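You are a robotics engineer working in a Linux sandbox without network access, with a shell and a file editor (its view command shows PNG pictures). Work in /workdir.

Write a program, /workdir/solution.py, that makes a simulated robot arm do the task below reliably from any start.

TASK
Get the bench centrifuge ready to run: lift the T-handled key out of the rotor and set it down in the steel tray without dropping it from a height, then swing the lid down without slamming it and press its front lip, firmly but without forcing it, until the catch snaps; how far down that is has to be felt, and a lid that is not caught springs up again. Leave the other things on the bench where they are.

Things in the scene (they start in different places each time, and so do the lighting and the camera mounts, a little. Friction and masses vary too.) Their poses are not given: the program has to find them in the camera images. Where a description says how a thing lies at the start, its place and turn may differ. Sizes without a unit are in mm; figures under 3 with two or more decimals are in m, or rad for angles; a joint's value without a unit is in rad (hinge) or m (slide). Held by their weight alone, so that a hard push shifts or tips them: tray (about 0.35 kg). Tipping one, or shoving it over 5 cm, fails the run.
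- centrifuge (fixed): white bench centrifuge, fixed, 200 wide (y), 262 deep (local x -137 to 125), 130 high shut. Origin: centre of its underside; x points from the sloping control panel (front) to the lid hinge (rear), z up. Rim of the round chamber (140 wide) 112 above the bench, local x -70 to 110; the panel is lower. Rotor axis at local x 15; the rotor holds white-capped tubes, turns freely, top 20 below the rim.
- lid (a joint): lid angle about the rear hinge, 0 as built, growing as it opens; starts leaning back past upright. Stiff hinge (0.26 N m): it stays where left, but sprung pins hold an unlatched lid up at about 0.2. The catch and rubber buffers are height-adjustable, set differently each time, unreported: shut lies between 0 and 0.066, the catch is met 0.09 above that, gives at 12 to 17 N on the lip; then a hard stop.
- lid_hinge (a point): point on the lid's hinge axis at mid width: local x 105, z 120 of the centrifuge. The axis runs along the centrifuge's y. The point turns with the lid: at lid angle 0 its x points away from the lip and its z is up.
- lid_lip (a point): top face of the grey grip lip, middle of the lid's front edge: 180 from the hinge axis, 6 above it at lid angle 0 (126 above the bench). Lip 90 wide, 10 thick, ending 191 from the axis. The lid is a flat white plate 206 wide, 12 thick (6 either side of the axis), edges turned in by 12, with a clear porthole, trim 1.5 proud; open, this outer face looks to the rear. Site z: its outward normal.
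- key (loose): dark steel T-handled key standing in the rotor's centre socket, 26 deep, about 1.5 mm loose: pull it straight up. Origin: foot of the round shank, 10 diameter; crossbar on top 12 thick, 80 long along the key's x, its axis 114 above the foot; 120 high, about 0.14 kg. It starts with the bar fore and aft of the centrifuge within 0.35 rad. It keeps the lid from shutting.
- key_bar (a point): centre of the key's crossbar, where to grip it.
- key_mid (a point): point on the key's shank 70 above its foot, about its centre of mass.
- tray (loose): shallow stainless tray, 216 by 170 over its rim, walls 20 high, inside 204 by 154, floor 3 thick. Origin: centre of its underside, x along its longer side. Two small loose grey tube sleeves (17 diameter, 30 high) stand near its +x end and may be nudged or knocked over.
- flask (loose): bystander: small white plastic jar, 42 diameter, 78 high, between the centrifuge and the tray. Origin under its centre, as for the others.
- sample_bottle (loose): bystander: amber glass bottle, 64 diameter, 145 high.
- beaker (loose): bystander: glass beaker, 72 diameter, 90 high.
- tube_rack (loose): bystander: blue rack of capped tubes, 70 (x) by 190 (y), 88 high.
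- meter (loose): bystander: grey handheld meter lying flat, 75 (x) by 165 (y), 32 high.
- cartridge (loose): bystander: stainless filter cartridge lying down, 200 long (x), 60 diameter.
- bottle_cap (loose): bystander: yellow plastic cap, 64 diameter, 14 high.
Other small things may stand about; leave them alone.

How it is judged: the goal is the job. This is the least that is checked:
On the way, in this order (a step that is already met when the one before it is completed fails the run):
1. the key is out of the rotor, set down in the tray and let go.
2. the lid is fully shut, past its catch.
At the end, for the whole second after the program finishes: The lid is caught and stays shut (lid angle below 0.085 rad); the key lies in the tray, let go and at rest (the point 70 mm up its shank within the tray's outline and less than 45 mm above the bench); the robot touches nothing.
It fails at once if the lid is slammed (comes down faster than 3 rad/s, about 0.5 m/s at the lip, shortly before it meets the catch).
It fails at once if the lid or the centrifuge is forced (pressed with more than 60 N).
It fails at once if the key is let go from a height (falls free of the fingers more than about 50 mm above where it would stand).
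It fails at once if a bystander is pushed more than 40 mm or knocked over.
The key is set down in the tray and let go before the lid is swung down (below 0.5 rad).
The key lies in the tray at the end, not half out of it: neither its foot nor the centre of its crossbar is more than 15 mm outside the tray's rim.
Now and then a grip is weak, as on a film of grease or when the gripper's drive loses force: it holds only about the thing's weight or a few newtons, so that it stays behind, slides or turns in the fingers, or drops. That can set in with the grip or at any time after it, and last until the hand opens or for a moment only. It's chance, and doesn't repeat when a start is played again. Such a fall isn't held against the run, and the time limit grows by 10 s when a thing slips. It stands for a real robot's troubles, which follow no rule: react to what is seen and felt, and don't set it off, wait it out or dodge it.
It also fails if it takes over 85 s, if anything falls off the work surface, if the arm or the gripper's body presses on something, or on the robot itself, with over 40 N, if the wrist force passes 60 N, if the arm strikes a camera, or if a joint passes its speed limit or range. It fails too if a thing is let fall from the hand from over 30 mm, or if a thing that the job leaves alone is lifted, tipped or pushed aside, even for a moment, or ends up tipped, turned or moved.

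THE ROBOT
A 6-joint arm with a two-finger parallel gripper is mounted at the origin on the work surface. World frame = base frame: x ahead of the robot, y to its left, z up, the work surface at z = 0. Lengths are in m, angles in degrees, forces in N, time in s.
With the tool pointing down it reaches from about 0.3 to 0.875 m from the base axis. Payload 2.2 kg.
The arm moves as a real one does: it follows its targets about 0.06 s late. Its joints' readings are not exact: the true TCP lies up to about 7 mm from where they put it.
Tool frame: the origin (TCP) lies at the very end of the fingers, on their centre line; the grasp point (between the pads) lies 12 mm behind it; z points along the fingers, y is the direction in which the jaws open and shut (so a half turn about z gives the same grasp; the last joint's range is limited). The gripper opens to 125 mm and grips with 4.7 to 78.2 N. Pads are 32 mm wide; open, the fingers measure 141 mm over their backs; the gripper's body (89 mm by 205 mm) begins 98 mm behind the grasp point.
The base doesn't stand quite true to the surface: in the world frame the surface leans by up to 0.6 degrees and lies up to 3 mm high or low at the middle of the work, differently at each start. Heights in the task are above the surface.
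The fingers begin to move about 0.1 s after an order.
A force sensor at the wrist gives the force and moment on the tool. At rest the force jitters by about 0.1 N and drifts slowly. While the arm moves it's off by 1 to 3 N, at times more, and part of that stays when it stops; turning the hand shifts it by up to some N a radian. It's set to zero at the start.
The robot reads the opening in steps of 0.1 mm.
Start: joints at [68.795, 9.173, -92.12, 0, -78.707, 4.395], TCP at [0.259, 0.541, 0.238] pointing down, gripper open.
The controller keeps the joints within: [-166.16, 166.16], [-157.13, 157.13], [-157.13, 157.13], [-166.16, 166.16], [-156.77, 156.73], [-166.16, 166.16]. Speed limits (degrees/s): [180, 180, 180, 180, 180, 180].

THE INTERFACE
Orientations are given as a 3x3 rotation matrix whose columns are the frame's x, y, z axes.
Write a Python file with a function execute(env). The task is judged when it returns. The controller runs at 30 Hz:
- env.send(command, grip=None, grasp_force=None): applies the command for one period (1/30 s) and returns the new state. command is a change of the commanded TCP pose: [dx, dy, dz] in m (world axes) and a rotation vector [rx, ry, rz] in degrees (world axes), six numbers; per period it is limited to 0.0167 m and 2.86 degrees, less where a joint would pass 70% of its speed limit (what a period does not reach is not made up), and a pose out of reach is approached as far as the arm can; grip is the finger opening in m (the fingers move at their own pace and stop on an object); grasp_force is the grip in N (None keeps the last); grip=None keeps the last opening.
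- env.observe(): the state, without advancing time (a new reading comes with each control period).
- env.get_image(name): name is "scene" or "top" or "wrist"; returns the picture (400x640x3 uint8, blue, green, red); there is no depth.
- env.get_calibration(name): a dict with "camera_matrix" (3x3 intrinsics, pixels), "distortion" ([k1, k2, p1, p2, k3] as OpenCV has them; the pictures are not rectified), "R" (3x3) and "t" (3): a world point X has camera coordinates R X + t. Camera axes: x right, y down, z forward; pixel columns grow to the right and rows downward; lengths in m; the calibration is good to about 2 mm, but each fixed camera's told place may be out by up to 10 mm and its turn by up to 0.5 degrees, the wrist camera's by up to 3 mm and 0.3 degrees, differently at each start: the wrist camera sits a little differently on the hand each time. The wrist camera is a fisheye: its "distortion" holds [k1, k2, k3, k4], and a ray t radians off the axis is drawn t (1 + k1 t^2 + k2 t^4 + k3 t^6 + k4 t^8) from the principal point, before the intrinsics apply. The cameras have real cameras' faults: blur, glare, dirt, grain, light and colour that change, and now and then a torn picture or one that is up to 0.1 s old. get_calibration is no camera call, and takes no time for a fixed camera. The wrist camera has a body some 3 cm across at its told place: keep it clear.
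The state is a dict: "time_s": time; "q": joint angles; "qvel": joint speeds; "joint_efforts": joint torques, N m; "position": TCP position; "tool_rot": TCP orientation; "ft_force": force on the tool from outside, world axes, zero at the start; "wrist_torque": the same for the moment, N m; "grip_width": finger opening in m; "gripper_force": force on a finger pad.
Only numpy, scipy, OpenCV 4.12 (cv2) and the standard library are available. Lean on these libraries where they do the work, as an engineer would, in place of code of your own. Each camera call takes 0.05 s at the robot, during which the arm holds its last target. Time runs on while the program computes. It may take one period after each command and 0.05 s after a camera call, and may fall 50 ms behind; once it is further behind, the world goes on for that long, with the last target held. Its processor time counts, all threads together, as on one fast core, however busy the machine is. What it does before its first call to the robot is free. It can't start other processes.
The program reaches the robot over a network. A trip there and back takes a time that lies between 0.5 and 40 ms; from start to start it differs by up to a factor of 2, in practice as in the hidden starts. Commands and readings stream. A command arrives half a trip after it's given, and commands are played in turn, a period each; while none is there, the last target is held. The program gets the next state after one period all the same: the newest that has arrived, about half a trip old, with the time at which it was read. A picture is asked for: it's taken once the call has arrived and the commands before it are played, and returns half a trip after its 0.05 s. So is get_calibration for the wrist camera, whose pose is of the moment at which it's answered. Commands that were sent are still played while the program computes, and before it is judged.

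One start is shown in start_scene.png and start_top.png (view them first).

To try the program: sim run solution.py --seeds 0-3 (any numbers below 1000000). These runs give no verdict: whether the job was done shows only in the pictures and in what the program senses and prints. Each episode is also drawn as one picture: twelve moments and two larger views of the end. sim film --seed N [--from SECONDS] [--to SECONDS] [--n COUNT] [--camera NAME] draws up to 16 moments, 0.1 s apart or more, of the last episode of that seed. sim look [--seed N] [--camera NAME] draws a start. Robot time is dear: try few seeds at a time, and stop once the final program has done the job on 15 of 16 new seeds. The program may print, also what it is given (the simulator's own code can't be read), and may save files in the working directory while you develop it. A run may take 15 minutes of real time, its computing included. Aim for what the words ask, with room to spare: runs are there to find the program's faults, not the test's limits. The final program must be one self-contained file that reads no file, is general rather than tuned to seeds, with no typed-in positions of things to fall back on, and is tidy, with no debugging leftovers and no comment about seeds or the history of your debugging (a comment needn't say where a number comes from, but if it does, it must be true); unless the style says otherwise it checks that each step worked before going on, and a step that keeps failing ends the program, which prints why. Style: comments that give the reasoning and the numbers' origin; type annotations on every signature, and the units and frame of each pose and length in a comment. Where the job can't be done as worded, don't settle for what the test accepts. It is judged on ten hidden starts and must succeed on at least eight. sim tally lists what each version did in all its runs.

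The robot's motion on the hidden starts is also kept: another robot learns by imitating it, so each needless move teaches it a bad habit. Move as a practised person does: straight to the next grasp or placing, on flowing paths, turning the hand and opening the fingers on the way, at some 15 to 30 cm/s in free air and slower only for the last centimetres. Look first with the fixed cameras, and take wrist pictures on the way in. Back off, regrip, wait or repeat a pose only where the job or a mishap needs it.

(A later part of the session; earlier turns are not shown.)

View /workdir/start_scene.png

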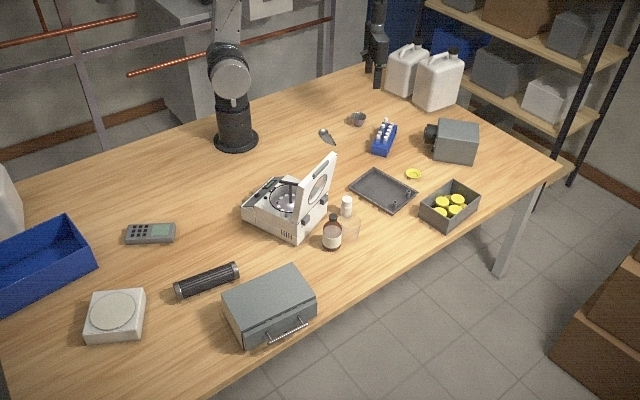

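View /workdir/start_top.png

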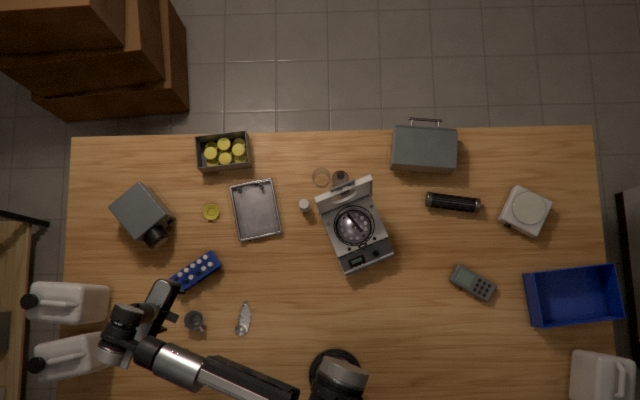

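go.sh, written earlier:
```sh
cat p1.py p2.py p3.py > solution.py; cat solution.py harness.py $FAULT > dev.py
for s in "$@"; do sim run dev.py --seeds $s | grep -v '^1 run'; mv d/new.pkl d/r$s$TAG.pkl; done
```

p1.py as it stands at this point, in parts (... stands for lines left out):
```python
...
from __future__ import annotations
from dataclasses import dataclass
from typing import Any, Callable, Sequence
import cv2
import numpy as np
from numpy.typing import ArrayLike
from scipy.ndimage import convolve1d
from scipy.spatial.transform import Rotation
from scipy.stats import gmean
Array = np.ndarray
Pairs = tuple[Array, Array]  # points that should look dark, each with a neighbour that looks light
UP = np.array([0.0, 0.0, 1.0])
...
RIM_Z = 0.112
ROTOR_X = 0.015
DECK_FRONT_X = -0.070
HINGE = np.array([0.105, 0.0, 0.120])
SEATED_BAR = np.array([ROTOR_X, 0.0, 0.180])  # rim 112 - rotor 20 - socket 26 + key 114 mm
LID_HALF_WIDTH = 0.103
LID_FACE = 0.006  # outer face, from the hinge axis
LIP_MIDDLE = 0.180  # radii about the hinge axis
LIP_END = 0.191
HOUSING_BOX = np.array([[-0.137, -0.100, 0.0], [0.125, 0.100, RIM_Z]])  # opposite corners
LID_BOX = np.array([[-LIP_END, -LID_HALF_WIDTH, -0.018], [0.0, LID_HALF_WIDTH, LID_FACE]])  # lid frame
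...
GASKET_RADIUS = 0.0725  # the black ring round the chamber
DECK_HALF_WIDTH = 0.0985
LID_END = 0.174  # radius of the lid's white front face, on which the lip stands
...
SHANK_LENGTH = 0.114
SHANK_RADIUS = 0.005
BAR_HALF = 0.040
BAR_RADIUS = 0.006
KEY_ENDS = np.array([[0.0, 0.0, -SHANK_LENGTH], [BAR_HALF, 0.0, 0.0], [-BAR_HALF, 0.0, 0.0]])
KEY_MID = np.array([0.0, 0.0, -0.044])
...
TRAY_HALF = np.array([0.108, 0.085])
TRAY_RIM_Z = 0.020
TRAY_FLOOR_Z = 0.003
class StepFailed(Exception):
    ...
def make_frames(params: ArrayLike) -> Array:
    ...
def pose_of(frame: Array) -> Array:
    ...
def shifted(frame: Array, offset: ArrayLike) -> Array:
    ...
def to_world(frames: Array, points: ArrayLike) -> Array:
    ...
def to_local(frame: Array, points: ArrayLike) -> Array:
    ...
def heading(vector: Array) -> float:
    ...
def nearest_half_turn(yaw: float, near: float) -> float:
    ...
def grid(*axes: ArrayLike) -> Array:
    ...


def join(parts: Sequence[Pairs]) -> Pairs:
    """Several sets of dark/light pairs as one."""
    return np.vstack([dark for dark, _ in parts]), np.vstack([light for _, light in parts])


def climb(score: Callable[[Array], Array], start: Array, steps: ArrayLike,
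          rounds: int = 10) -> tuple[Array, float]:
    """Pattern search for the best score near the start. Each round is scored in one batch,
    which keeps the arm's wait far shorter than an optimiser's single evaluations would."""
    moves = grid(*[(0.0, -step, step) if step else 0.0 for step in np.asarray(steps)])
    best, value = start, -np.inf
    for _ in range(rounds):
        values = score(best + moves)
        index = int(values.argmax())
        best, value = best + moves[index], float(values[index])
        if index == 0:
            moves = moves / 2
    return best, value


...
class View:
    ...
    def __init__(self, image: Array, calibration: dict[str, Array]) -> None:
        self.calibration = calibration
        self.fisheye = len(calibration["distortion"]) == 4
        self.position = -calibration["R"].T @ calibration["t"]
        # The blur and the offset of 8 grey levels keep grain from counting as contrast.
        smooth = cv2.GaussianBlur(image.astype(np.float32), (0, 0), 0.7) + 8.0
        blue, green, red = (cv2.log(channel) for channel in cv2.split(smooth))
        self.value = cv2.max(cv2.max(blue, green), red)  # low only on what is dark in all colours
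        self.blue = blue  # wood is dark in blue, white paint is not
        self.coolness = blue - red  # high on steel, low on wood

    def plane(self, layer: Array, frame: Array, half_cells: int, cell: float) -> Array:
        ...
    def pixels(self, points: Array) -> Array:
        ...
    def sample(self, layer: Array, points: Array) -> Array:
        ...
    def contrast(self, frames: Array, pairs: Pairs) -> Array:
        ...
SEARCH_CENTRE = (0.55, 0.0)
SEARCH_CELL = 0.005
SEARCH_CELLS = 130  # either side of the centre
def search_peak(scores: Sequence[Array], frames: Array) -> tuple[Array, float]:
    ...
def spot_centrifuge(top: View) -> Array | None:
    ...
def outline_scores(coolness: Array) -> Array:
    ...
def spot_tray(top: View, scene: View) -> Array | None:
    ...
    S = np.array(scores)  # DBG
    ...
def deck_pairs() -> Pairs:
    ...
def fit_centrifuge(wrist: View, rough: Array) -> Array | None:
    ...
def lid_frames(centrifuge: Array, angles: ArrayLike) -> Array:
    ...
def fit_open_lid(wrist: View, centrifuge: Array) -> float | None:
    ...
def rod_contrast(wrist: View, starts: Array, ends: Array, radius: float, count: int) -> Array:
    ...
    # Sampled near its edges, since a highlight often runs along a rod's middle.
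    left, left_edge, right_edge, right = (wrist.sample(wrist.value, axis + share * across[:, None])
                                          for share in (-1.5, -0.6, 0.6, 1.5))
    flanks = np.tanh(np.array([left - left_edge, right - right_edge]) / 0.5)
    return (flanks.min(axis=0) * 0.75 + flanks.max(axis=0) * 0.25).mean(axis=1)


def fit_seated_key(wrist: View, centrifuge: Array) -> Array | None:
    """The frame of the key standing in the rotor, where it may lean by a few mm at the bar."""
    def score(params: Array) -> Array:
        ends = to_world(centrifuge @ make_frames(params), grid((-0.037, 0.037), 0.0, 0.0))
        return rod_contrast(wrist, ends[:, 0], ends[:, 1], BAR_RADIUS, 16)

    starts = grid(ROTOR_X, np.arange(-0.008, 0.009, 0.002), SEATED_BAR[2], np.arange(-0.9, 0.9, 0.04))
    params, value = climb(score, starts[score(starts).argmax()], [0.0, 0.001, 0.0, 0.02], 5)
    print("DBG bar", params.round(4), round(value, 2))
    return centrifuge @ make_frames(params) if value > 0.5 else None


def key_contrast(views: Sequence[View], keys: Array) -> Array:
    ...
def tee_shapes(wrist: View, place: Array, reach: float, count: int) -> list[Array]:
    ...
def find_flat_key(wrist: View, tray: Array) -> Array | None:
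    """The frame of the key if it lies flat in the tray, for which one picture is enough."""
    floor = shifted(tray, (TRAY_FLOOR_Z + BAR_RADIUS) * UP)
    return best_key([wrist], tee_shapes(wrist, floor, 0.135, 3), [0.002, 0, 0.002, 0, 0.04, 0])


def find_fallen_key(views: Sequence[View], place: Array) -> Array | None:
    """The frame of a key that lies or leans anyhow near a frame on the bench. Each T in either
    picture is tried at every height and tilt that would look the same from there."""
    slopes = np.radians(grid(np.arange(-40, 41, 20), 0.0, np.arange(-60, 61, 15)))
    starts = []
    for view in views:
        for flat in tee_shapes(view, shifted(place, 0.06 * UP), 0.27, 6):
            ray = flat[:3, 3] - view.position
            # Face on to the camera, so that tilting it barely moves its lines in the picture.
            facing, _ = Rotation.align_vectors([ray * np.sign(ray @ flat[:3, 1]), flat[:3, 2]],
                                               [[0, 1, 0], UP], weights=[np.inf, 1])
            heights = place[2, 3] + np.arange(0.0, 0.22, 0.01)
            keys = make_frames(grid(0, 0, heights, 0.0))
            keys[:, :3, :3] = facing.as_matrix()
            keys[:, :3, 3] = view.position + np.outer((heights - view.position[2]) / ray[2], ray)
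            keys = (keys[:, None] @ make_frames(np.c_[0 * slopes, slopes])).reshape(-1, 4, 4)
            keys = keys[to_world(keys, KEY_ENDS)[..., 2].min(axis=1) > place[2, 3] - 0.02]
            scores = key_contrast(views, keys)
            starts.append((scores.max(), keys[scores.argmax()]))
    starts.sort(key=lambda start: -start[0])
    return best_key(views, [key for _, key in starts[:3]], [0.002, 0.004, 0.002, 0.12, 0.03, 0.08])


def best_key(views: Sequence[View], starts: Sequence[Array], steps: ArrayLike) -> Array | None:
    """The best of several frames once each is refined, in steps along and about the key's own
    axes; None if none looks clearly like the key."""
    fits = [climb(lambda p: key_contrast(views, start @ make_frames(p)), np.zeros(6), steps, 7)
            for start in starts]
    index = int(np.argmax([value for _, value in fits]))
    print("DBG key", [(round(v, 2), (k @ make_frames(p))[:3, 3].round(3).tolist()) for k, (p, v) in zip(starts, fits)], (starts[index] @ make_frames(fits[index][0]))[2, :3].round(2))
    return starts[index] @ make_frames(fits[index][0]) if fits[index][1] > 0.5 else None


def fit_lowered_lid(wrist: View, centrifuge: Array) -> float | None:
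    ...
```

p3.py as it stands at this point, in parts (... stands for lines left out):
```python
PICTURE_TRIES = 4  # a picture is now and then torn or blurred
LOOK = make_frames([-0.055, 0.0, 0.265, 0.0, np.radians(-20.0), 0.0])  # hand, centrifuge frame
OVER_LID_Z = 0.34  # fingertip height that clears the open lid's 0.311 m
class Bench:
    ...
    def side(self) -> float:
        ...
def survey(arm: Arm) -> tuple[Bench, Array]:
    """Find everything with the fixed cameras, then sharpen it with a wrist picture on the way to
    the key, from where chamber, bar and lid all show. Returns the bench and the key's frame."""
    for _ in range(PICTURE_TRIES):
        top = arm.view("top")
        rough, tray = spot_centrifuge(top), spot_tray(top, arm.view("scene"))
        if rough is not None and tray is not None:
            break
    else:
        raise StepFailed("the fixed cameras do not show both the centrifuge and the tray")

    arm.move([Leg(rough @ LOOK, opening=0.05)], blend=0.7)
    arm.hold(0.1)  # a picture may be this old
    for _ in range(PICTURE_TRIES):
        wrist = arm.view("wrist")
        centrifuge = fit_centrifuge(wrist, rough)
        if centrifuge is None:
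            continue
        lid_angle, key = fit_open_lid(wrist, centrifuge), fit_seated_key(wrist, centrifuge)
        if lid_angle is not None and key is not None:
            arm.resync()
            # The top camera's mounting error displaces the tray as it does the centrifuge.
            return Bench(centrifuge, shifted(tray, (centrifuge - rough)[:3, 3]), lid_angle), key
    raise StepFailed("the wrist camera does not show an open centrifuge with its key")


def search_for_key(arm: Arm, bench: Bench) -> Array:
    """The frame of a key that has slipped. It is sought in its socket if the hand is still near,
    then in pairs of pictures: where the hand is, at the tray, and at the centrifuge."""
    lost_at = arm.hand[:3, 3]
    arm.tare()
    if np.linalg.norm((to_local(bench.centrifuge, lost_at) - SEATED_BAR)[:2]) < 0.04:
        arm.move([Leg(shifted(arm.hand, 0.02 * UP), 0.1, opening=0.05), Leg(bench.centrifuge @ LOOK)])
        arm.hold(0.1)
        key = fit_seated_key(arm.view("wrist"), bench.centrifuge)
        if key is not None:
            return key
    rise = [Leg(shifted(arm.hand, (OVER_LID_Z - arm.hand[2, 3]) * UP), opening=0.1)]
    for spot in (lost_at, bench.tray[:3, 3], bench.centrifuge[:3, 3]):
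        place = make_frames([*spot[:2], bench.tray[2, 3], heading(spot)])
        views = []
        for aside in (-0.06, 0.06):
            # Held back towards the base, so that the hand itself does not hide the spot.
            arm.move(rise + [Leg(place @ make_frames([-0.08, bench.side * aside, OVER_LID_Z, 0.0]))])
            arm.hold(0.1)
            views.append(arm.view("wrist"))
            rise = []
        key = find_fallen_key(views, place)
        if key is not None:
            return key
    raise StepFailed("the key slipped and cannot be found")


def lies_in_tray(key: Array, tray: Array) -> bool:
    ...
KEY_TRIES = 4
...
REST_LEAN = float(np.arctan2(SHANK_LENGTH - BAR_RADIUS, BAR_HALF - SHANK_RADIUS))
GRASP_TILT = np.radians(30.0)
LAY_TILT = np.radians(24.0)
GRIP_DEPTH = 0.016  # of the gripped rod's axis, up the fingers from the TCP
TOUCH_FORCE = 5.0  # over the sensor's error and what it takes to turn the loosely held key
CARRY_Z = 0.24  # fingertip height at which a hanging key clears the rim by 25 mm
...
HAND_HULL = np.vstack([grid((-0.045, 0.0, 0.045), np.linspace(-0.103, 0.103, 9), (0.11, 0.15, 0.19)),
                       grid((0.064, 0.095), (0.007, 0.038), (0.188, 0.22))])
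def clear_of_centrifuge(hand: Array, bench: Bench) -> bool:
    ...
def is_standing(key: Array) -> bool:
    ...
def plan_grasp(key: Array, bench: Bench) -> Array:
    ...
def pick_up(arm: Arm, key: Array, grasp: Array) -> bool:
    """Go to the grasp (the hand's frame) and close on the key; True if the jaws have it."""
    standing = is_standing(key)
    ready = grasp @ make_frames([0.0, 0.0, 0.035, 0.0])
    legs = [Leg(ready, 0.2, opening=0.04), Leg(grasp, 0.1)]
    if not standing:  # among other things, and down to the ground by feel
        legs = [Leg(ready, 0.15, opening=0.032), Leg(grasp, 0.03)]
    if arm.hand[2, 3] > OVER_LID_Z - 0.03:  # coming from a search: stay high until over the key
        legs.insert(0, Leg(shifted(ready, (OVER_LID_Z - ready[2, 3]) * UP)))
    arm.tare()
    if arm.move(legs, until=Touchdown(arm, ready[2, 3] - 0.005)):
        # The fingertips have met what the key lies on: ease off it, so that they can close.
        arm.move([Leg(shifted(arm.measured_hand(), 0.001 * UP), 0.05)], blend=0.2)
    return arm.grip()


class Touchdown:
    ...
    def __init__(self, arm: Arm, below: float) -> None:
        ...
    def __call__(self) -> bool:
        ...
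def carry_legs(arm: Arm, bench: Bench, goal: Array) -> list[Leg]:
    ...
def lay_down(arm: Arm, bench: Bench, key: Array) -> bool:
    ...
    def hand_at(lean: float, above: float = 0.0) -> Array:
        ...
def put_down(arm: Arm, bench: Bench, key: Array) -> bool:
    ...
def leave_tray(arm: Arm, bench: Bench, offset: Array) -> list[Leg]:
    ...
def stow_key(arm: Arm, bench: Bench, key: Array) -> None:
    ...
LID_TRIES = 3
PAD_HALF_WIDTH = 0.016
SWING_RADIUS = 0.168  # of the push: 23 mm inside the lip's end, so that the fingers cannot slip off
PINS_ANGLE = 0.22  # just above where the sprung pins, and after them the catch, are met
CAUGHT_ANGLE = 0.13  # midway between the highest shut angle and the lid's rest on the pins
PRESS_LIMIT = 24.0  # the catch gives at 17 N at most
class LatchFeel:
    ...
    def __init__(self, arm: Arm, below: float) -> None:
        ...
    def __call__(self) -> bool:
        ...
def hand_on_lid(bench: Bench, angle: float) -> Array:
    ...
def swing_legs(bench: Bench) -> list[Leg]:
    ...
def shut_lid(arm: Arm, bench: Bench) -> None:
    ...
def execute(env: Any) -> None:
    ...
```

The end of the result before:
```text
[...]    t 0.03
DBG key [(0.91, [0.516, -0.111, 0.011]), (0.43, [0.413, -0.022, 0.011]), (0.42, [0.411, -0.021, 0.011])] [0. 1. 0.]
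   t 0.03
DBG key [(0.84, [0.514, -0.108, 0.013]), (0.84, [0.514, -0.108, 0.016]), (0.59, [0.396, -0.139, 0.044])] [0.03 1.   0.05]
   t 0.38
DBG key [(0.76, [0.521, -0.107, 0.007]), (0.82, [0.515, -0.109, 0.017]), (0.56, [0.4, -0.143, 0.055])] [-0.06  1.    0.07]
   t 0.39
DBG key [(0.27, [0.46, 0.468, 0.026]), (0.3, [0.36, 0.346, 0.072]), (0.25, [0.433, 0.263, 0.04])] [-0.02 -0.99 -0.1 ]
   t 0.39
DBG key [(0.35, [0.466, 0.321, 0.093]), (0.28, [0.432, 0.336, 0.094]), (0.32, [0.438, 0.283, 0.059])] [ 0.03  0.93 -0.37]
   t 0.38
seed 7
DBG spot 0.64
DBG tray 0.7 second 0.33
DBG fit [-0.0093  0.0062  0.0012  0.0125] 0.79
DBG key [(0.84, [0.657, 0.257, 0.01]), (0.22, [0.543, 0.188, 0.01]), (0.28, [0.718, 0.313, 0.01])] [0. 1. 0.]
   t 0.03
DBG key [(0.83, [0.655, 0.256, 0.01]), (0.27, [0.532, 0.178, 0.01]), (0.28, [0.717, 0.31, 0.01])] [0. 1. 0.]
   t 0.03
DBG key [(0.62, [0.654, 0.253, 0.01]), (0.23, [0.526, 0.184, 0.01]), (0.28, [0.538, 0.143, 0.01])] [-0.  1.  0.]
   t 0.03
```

```bash
cd /workdir; sed -i 's/if fits\[index\]\[1\] > 0.5 else/if fits[index][1] > 0.6 else/' p1.py
sed -i 's/for aside in (-0.06, 0.06)/for aside in (-0.075, 0.075)/; s/Leg(ready, 0.15, opening=0.032), Leg(grasp, 0.03)\]/Leg(ready, 0.15, opening=0.032), Leg(shifted(grasp, -0.006 * UP), 0.03)]/' p3.py
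bash go.sh 2 6 8 9 10 11 12 13 | grep -v drawn
```

```text
seed 2: ran (17.71 s, 0.24 s of it while the program computed)
  peaks (forces smoothed over 0.04 s; joint_speed as a share of its limit): {'wrist_N': 21.38, 'joint_speed': 0.51}
  printed:
    DBG spot 0.71
    DBG tray 0.8 second 0.27
    DBG fit [-0.0167 -0.0082  0.0008  0.0016] 0.55
    DBG lid 1.65 0.87 0.28
    DBG bar [ 0.015   0.0012  0.18   -0.065 ] 0.54
    DBG lay True 0.0455
    DBG key [(0.71, [0.526, -0.26, 0.01]), (0.24, [0.408, -0.207, 0.01]), (0.28, [0.495, -0.322, 0.01])] [-0.  1.  0.]
    DBG press True 15.1 1.8 0.01
    DBG shut -0.01 0.46 0.22
    Done: the key lies in the tray and the lid is caught.
seed 6: ran (17.47 s, 0.21 s of it while the program computed)
  peaks (forces smoothed over 0.04 s; joint_speed as a share of its limit): {'wrist_N': 25.39, 'joint_speed': 0.56}
  printed:
    DBG spot 0.64
    DBG tray 0.64 second 0.29
    DBG fit [-0.0036  0.0116  0.0055 -0.05  ] 0.68
    DBG lid 1.69 0.74 0.26
    DBG bar [ 0.015   0.0005  0.18   -0.345 ] 0.83
    DBG lay True 0.0407
    DBG key [(0.7, [0.541, -0.171, 0.014]), (0.25, [0.417, -0.205, 0.015]), (0.31, [0.411, -0.238, 0.015])] [0. 1. 0.]
    DBG press True 15.8 3.1 -0.018
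    DBG shut -0.005 0.43 0.08
    Done: the key lies in the tray and the lid is caught.
seed 8: ran (17.77 s, 0.2 s of it while the program computed)
  peaks (forces smoothed over 0.04 s; joint_speed as a share of its limit): {'wrist_N': 15.88, 'joint_speed': 0.6}
  printed:
    DBG spot 0.59
    DBG tray 0.65 second 0.29
    DBG fit [-0.012   0.0093  0.0001  0.0133] 0.78
    DBG lid 1.73 0.75 0.25
    DBG bar [ 1.50e-02  2.00e-04  1.80e-01 -2.15e-01] 0.93
    DBG lay True 0.043
    DBG key [(0.89, [0.443, -0.234, 0.009]), (0.51, [0.319, -0.294, 0.009]), (0.32, [0.536, -0.314, 0.009])] [-0.  1.  0.]
    DBG press True 10.9 2.1 -0.011
    DBG shut 0.005 0.52 0.1
    Done: the key lies in the tray and the lid is caught.
seed 9: ran (18.26 s, 0.2 s of it while the program computed)
  peaks (forces smoothed over 0.04 s; joint_speed as a share of its limit): {'wrist_N': 15.06, 'joint_speed': 0.41}
  printed:
    DBG spot 0.69
    DBG tray 0.73 second 0.27
    DBG fit [-0.0128  0.0065  0.0023  0.0297] 0.71
    DBG lid 1.74 0.85 0.29
    DBG bar [ 1.500e-02  2.000e-04  1.800e-01 -3.475e-01] 0.91
    DBG lay True 0.0362
    DBG key [(0.86, [0.587, 0.219, 0.011]), (0.37, [0.595, 0.287, 0.011]), (0.32, [0.482, 0.105, 0.011])] [-0.  1.  0.]
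    DBG press True 10.4 1.6 0.021
    DBG shut -0.005 0.55 0.22
    Done: the key lies in the tray and the lid is caught.
seed 10: ran (17.45 s, 0.21 s of it while the program computed)
  peaks (forces smoothed over 0.04 s; joint_speed as a share of its limit): {'wrist_N': 14.91, 'joint_speed': 0.54}
  printed:
    DBG spot 0.65
    DBG tray 0.81 second 0.28
    DBG fit [-0.0025  0.0002  0.0008  0.0484] 0.8
    DBG lid 1.75 0.71 0.14
    DBG bar [0.015  0.0002 0.18   0.055 ] 0.97
    DBG lay True 0.0403
    DBG key [(0.7, [0.563, -0.214, 0.01]), (0.25, [0.431, -0.212, 0.01]), (0.36, [0.56, -0.145, 0.01])] [-0.  1.  0.]
    DBG press True 10.6 1.6 0.046
    DBG shut 0.015 0.44 0.24
    Done: the key lies in the tray and the lid is caught.
seed 11: ran (17.55 s, 0.23 s of it while the program computed)
  peaks (forces smoothed over 0.04 s; joint_speed as a share of its limit): {'wrist_N': 16.15, 'joint_speed': 0.38}
  printed:
    DBG spot 0.68
    DBG tray 0.64 second 0.26
    DBG fit [ 0.0053  0.0039 -0.0052  0.    ] 0.75
    DBG lid 1.7 0.74 0.23
    DBG bar [0.015  0.0015 0.18   0.105 ] 0.82
    DBG lay True 0.0446
    DBG key [(0.8, [0.514, -0.262, 0.004]), (0.5, [0.406, -0.169, 0.004]), (0.49, [0.406, -0.169, 0.004])] [0. 1. 0.]
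    DBG press True 10.5 2.2 0.001
    DBG shut 0.01 0.5 0.13
    Done: the key lies in the tray and the lid is caught.
seed 12: ran (18.6 s, 0.23 s of it while the program computed)
  peaks (forces smoothed over 0.04 s; joint_speed as a share of its limit): {'wrist_N': 13.89, 'joint_speed': 0.38}
  printed:
    DBG spot 0.55
    DBG tray 0.69 second 0.27
    DBG fit [-0.0025 -0.0037  0.0045  0.0406] 0.83
    DBG lid 1.65 0.89 0.17
    DBG bar [ 0.015 -0.001  0.18  -0.275] 0.85
    DBG lay True 0.0378
    DBG key [(0.89, [0.626, 0.231, 0.014]), (0.42, [0.527, 0.343, 0.014]), (0.42, [0.527, 0.342, 0.014])] [0. 1. 0.]
    DBG press True 9.5 1.0 0.018
    DBG shut 0.02 0.8 0.19
    Done: the key lies in the tray and the lid is caught.
seed 13: ran (20.91 s, 0.2 s of it while the program computed)
  peaks (forces smoothed over 0.04 s; joint_speed as a share of its limit): {'wrist_N': 20.85, 'joint_speed': 0.4}
  printed:
    DBG spot 0.63
    DBG tray 0.6 second 0.26
    DBG fit [-0.015  -0.0086  0.002   0.0328] 0.79
    DBG lid 1.7 0.77 0.14
    DBG bar [ 0.015   0.0008  0.18   -0.305 ] 0.95
    DBG lay True 0.0409
    DBG key [(0.94, [0.529, 0.333, 0.011]), (0.43, [0.433, 0.431, 0.011]), (0.43, [0.432, 0.431, 0.011])] [0. 1. 0.]
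    DBG press True 13.5 1.5 0.017
    DBG shut 0.005 0.66 0.17
    Done: the key lies in the tray and the lid is caught.
```

```bash
cd /workdir; cat > tri.py <<'E'
import pickle,cv2,numpy as np,sys
R=[]
for s in sys.argv[1:]:
    P=[p for p in pickle.load(open(f'd/r{s}.pkl','rb'))['pics'] if p[0]=='wrist']
    R.append(np.hstack([p[1] for p in (P[0],P[-2],P[-1])]));print(s,np.percentile(P[0][1],[2,10,50,90,99]))
cv2.imwrite('pics/w.png',np.vstack(R))
E
python3 tri.py 2 6 10 11
```

View /workdir/pics/w.png

```text
2 [ 29.  34.  83. 147. 182.]
6 [ 22.  34.  96. 153. 190.]
10 [ 13.  15.  96. 171. 207.]
11 [ 15.  20.  99. 161. 189.]
```

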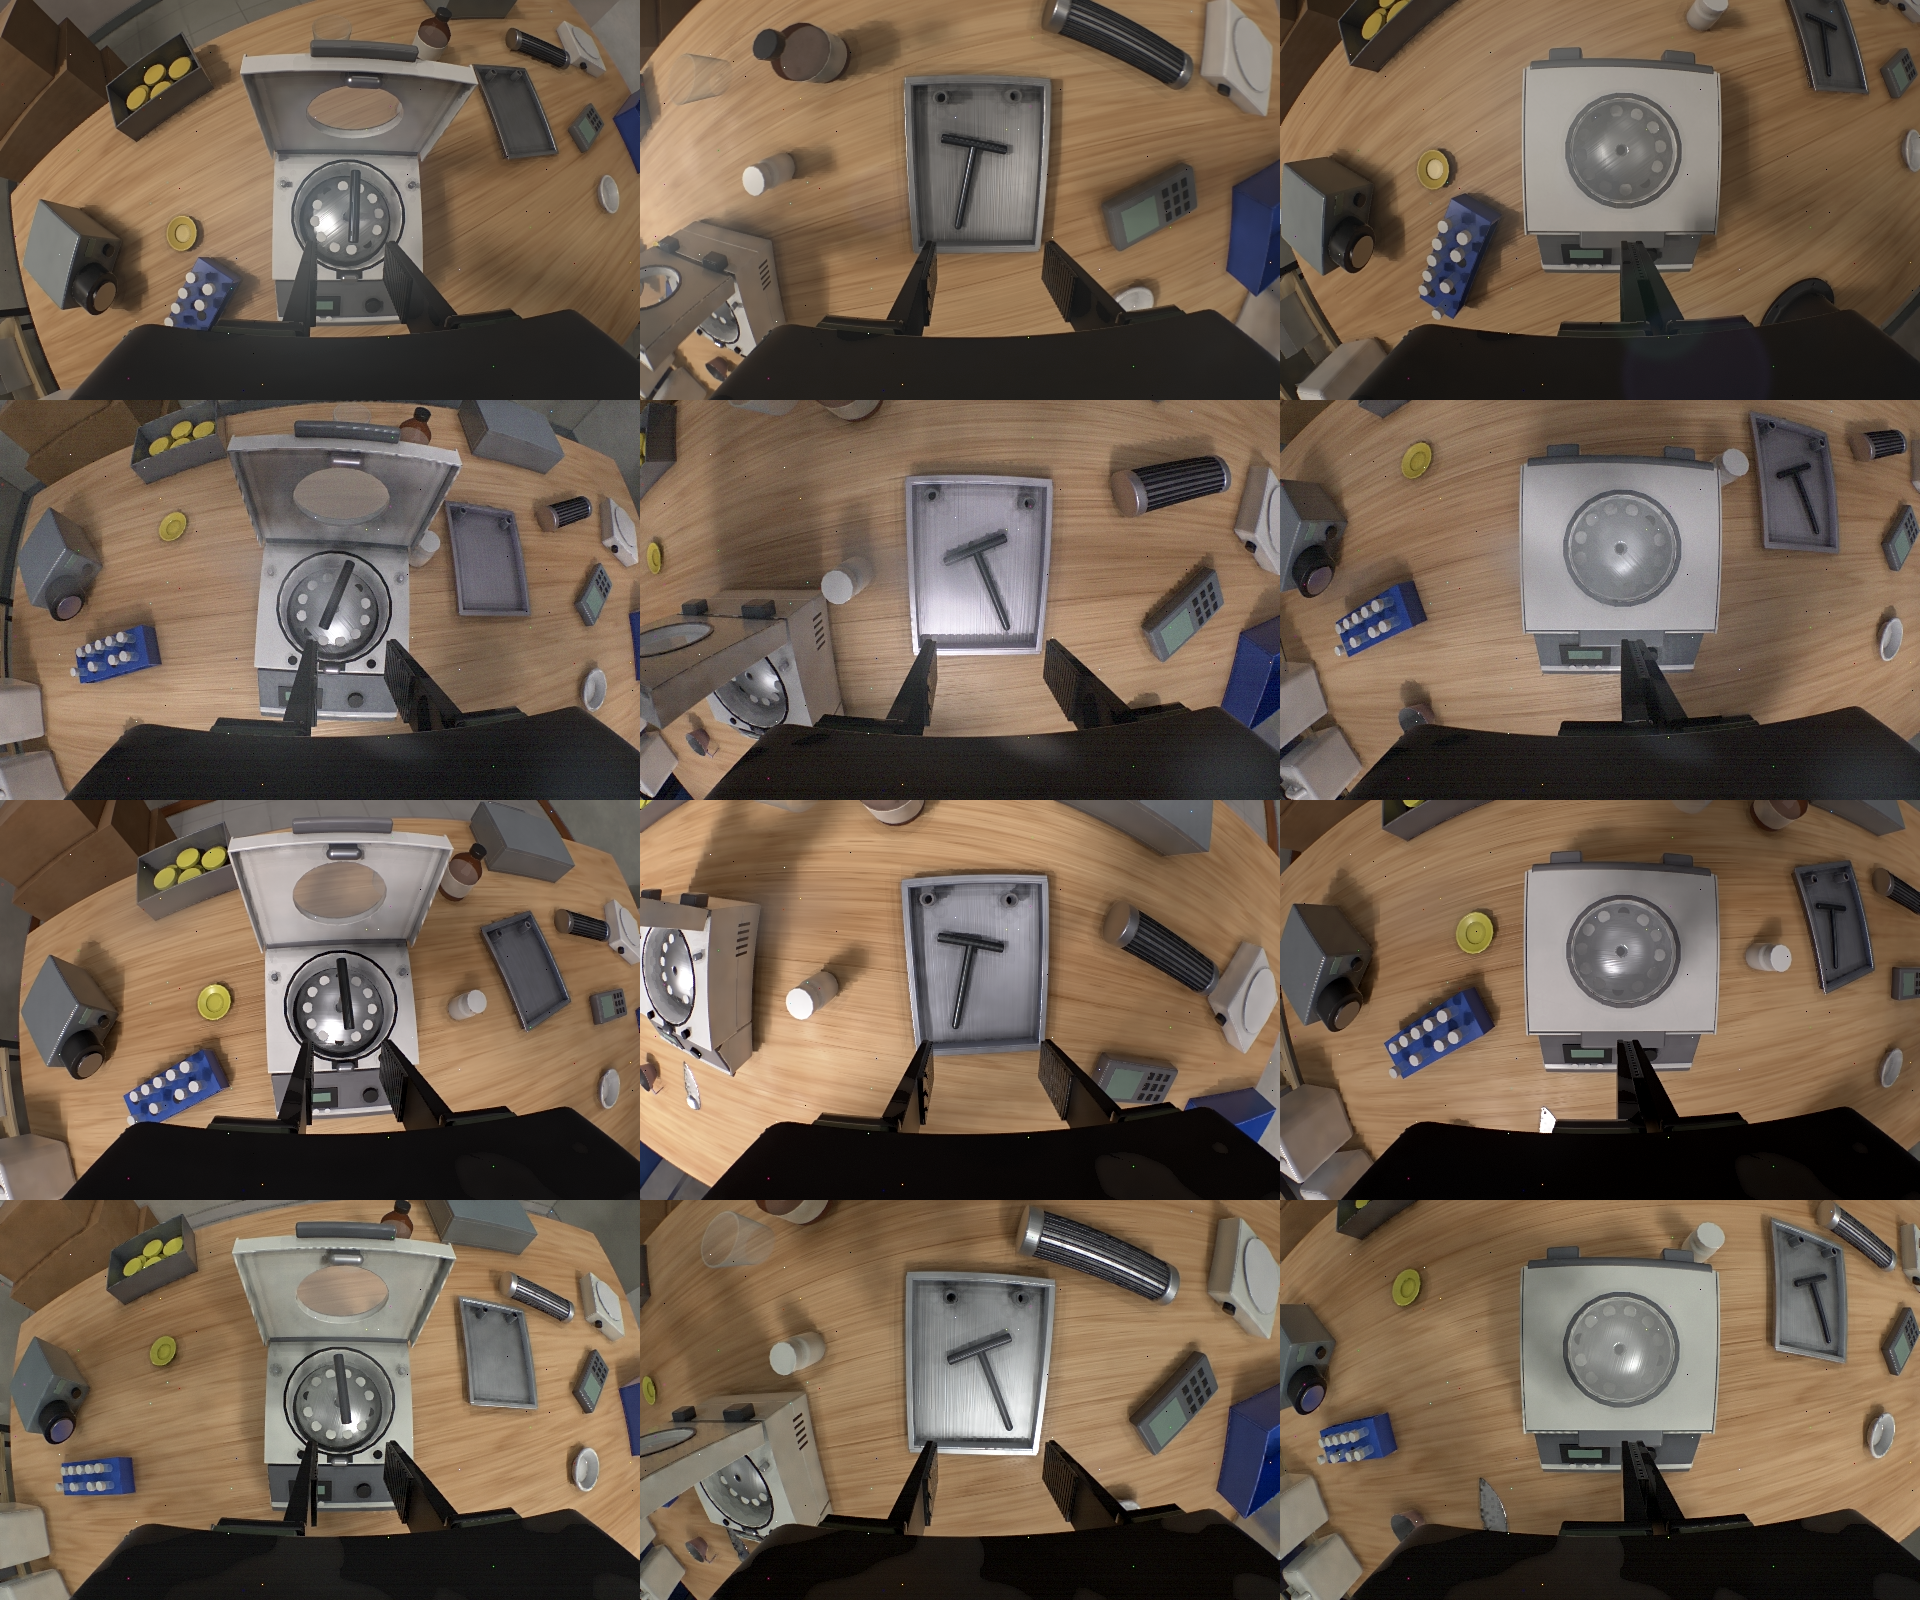

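```bash
cd /workdir; python3 - <<'E'
s=open('p1.py').read()
s=s.replace('''        # The blur and the offset of 8 grey levels keep grain from counting as contrast.
        smooth = cv2.GaussianBlur(image.astype(np.float32), (0, 0), 0.7) + 8.0
''','''        # The blur and the offset of 8 grey levels keep grain from counting as contrast.
        smooth = cv2.GaussianBlur(image.astype(np.float32), (0, 0), 0.7)
        if self.fisheye:  # the black gripper is always in view, and shows how much haze there is
            smooth = np.maximum(smooth - 0.8 * float(np.percentile(smooth[::4, ::4], 3)), 0.0)
''').replace("cv2.log(channel) for","cv2.log(channel + 8.0) for")
s=s.replace('''def fit_seated_key(wrist: View, centrifuge: Array) -> Array | None:
    """The frame of the key standing in the rotor, where it may lean by a few mm at the bar."""''','''def fit_seated_key(wrist: View, centrifuge: Array, least_contrast: float) -> Array | None:
    """The frame of the key standing in the rotor, where it may lean by a few mm at the bar."""''').replace("if value > 0.5 else None","if value > least_contrast else None")
s=s.replace("[0.002, 0, 0.002, 0, 0.04, 0])","[0.002, 0, 0.002, 0, 0.04, 0], 0.5)").replace("return best_key(views, [key for _, key in starts[:3]], [0.002, 0.004, 0.002, 0.12, 0.03, 0.08])","return best_key(views, [key for _, key in starts[:3]],\n                    [0.002, 0.004, 0.002, 0.12, 0.03, 0.08], 0.6)")
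s=s.replace("steps: ArrayLike) -> Array | None:\n    \"\"\"The best of","steps: ArrayLike,\n             least_contrast: float) -> Array | None:\n    \"\"\"The best of").replace("fits[index][1] > 0.6","fits[index][1] > least_contrast")
open('p1.py','w').write(s)
s=open('p3.py').read()
s=s.replace("fit_seated_key(wrist, centrifuge)","fit_seated_key(wrist, centrifuge, 0.25)").replace('fit_seated_key(arm.view("wrist"), bench.centrifuge)','fit_seated_key(arm.view("wrist"), bench.centrifuge, 0.5)')
open('p3.py','w').write(s)
E
mk(){ cat > fault.py <<E
def _fault(s,g,f):
    if not s.log: return g,f
    o=s.log[-1][0]
    if not hasattr(s,'t0') and o['gripper_force']>10: s.t0=o['time_s']
    if hasattr(s,'t0') and $1<o['time_s']-s.t0<$1+$2:
        if not hasattr(s,'said'): s.said=print('INJECT',round(o['time_s'],1),o['position'].round(3))
        return $3,f
    return g,f
E
}; declare -f mk > mk.sh
export FAULT=fault.py
mk 0.2 0.6 0.014; TAG=a bash go.sh 2;  mk 0.95 0.3 0.014; TAG=b bash go.sh 6; mk 1.25 0.3 0.014; TAG=c bash go.sh 9;  mk 1.8 0.3 0.014; TAG=d bash go.sh 13; mk 2.3 0.3 0.014; TAG=e bash go.sh 8; python3 tri.py 2a 6b 9c 13d 8e
```

View /workdir/pics/w.png

```text
seed 2: ran (17.22 s, 1.37 s of it while the program computed)
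  peaks (forces smoothed over 0.04 s; joint_speed as a share of its limit): {'wrist_N': 8.2, 'joint_speed': 0.4}
  printed:
    DBG spot 0.71
    DBG tray 0.8 second 0.27
    DBG fit [-0.0167 -0.0082  0.0008  0.0016] 0.63
    DBG lid 1.65 0.94 0.35
    DBG bar [ 0.015  0.001  0.18  -0.065] 0.64
    INJECT 4.5 [0.449 0.205 0.168]
    At 5.2 s the key is neither held nor seen in the tray; looking for it.
    DBG key [(0.38, [0.39, 0.242, 0.067]), (0.36, [0.377, 0.292, 0.048]), (0.33, [0.518, 0.178, 0.115])] [-0.58 -0.82  0.02]
    DBG key [(0.33, [0.395, -0.501, 0.035]), (0.3, [0.42, -0.516, 0.045]), (0.33, [0.395, -0.499, 0.04])] [-0.18 -0.87  0.47]
    DBG key [(0.38, [0.394, 0.407, 0.129]), (0.4, [0.515, 0.163, 0.112]), (0.32, [0.376, 0.461, 0.046])] [-0.23  0.81 -0.54]
    Stopped: the key slipped and cannot be found.
seed 2 drawn, picture: /workdir/pics/film_27_2.png
seed 6: ran (7.16 s, 0.2 s of it while the program computed)
  peaks (forces smoothed over 0.04 s; joint_speed as a share of its limit): {'wrist_N': 10.35, 'joint_speed': 0.56}
  printed:
    DBG spot 0.64
    DBG tray 0.64 second 0.29
    DBG fit [-0.0036  0.0116  0.0062 -0.0484] 0.74
    DBG lid 1.68 0.82 0.31
    DBG bar [ 0.015   0.0005  0.18   -0.345 ] 0.9
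    INJECT 5.2 [0.437 0.117 0.246]
    At 5.7 s the key is neither held nor seen in the tray; looking for it.
    Stopped: the hand ran into something at [ 0.438 -0.043  0.237].
seed 6 drawn, picture: /workdir/pics/film_28_6.png
seed 9: ran (8.24 s, 0.12 s of it while the program computed)
  peaks (forces smoothed over 0.04 s; joint_speed as a share of its limit): {'wrist_N': 10.68, 'joint_speed': 0.4}
  printed:
    DBG spot 0.69
    DBG tray 0.73 second 0.28
    DBG fit [-0.0129  0.0067  0.0023  0.0328] 0.78
    DBG lid 1.74 0.91 0.35
    DBG bar [ 1.5e-02  2.0e-04  1.8e-01 -3.5e-01] 0.98
    INJECT 6.3 [ 0.445 -0.001  0.244]
    At 6.8 s the key is neither held nor seen in the tray; looking for it.
    Stopped: the hand ran into something at [0.495 0.134 0.204].
seed 9 drawn, picture: /workdir/pics/film_29_9.png
seed 13: ran (17.01 s, 0.66 s of it while the program computed)
  peaks (forces smoothed over 0.04 s; joint_speed as a share of its limit): {'wrist_N': 14.56, 'joint_speed': 0.41}
  printed:
    DBG spot 0.63
    DBG tray 0.6 second 0.26
    DBG fit [-0.0148 -0.0086  0.0023  0.0328] 0.81
    DBG lid 1.7 0.8 0.15
    DBG bar [ 0.015   0.0008  0.18   -0.305 ] 0.97
    INJECT 7.5 [ 0.556 -0.055  0.225]
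    At 8.0 s the key is neither held nor seen in the tray; looking for it.
    DBG key [(0.9, [0.631, 0.064, 0.01]), (0.92, [0.632, 0.065, 0.009]), (0.92, [0.632, 0.064, 0.01])] [ 0.03  1.   -0.02]
    Stopped: the hand ran into something at [ 0.59   0.054 -0.004].
seed 13 drawn, picture: /workdir/pics/film_30_13.png
seed 8: ran (19.08 s, 0.54 s of it while the program computed)
  peaks (forces smoothed over 0.04 s; joint_speed as a share of its limit): {'wrist_N': 16.84, 'joint_speed': 0.6}
  printed:
    DBG spot 0.59
    DBG tray 0.65 second 0.29
    DBG fit [-0.0119  0.0087 -0.0002  0.0188] 0.82
    DBG lid 1.73 0.8 0.29
    DBG bar [ 0.015   0.0008  0.18   -0.225 ] 0.96
    INJECT 6.6 [ 0.441 -0.206  0.142]
    At 7.1 s the key is neither held nor seen in the tray; looking for it.
    DBG key [(0.93, [0.479, -0.228, 0.012]), (0.93, [0.479, -0.228, 0.013]), (0.56, [0.463, -0.301, 0.018])] [-0.02  1.    0.01]
    DBG press True 16.0 4.1 -0.009
    DBG shut 0.01 0.55 0.14
    Done: the key lies in the tray and the lid is caught.
seed 8 drawn, picture: /workdir/pics/film_31_8.png
2a [ 29.  34.  83. 148. 182.]
Traceback (most recent call last):
  File "/workdir/tri.py", line 5, in <module>
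    R.append(np.hstack([p[1] for p in (P[0],P[-2],P[-1])]));print(s,np.percentile(P[0][1],[2,10,50,90,99]))
                                            ~^^^^
IndexError: list index out of range
```

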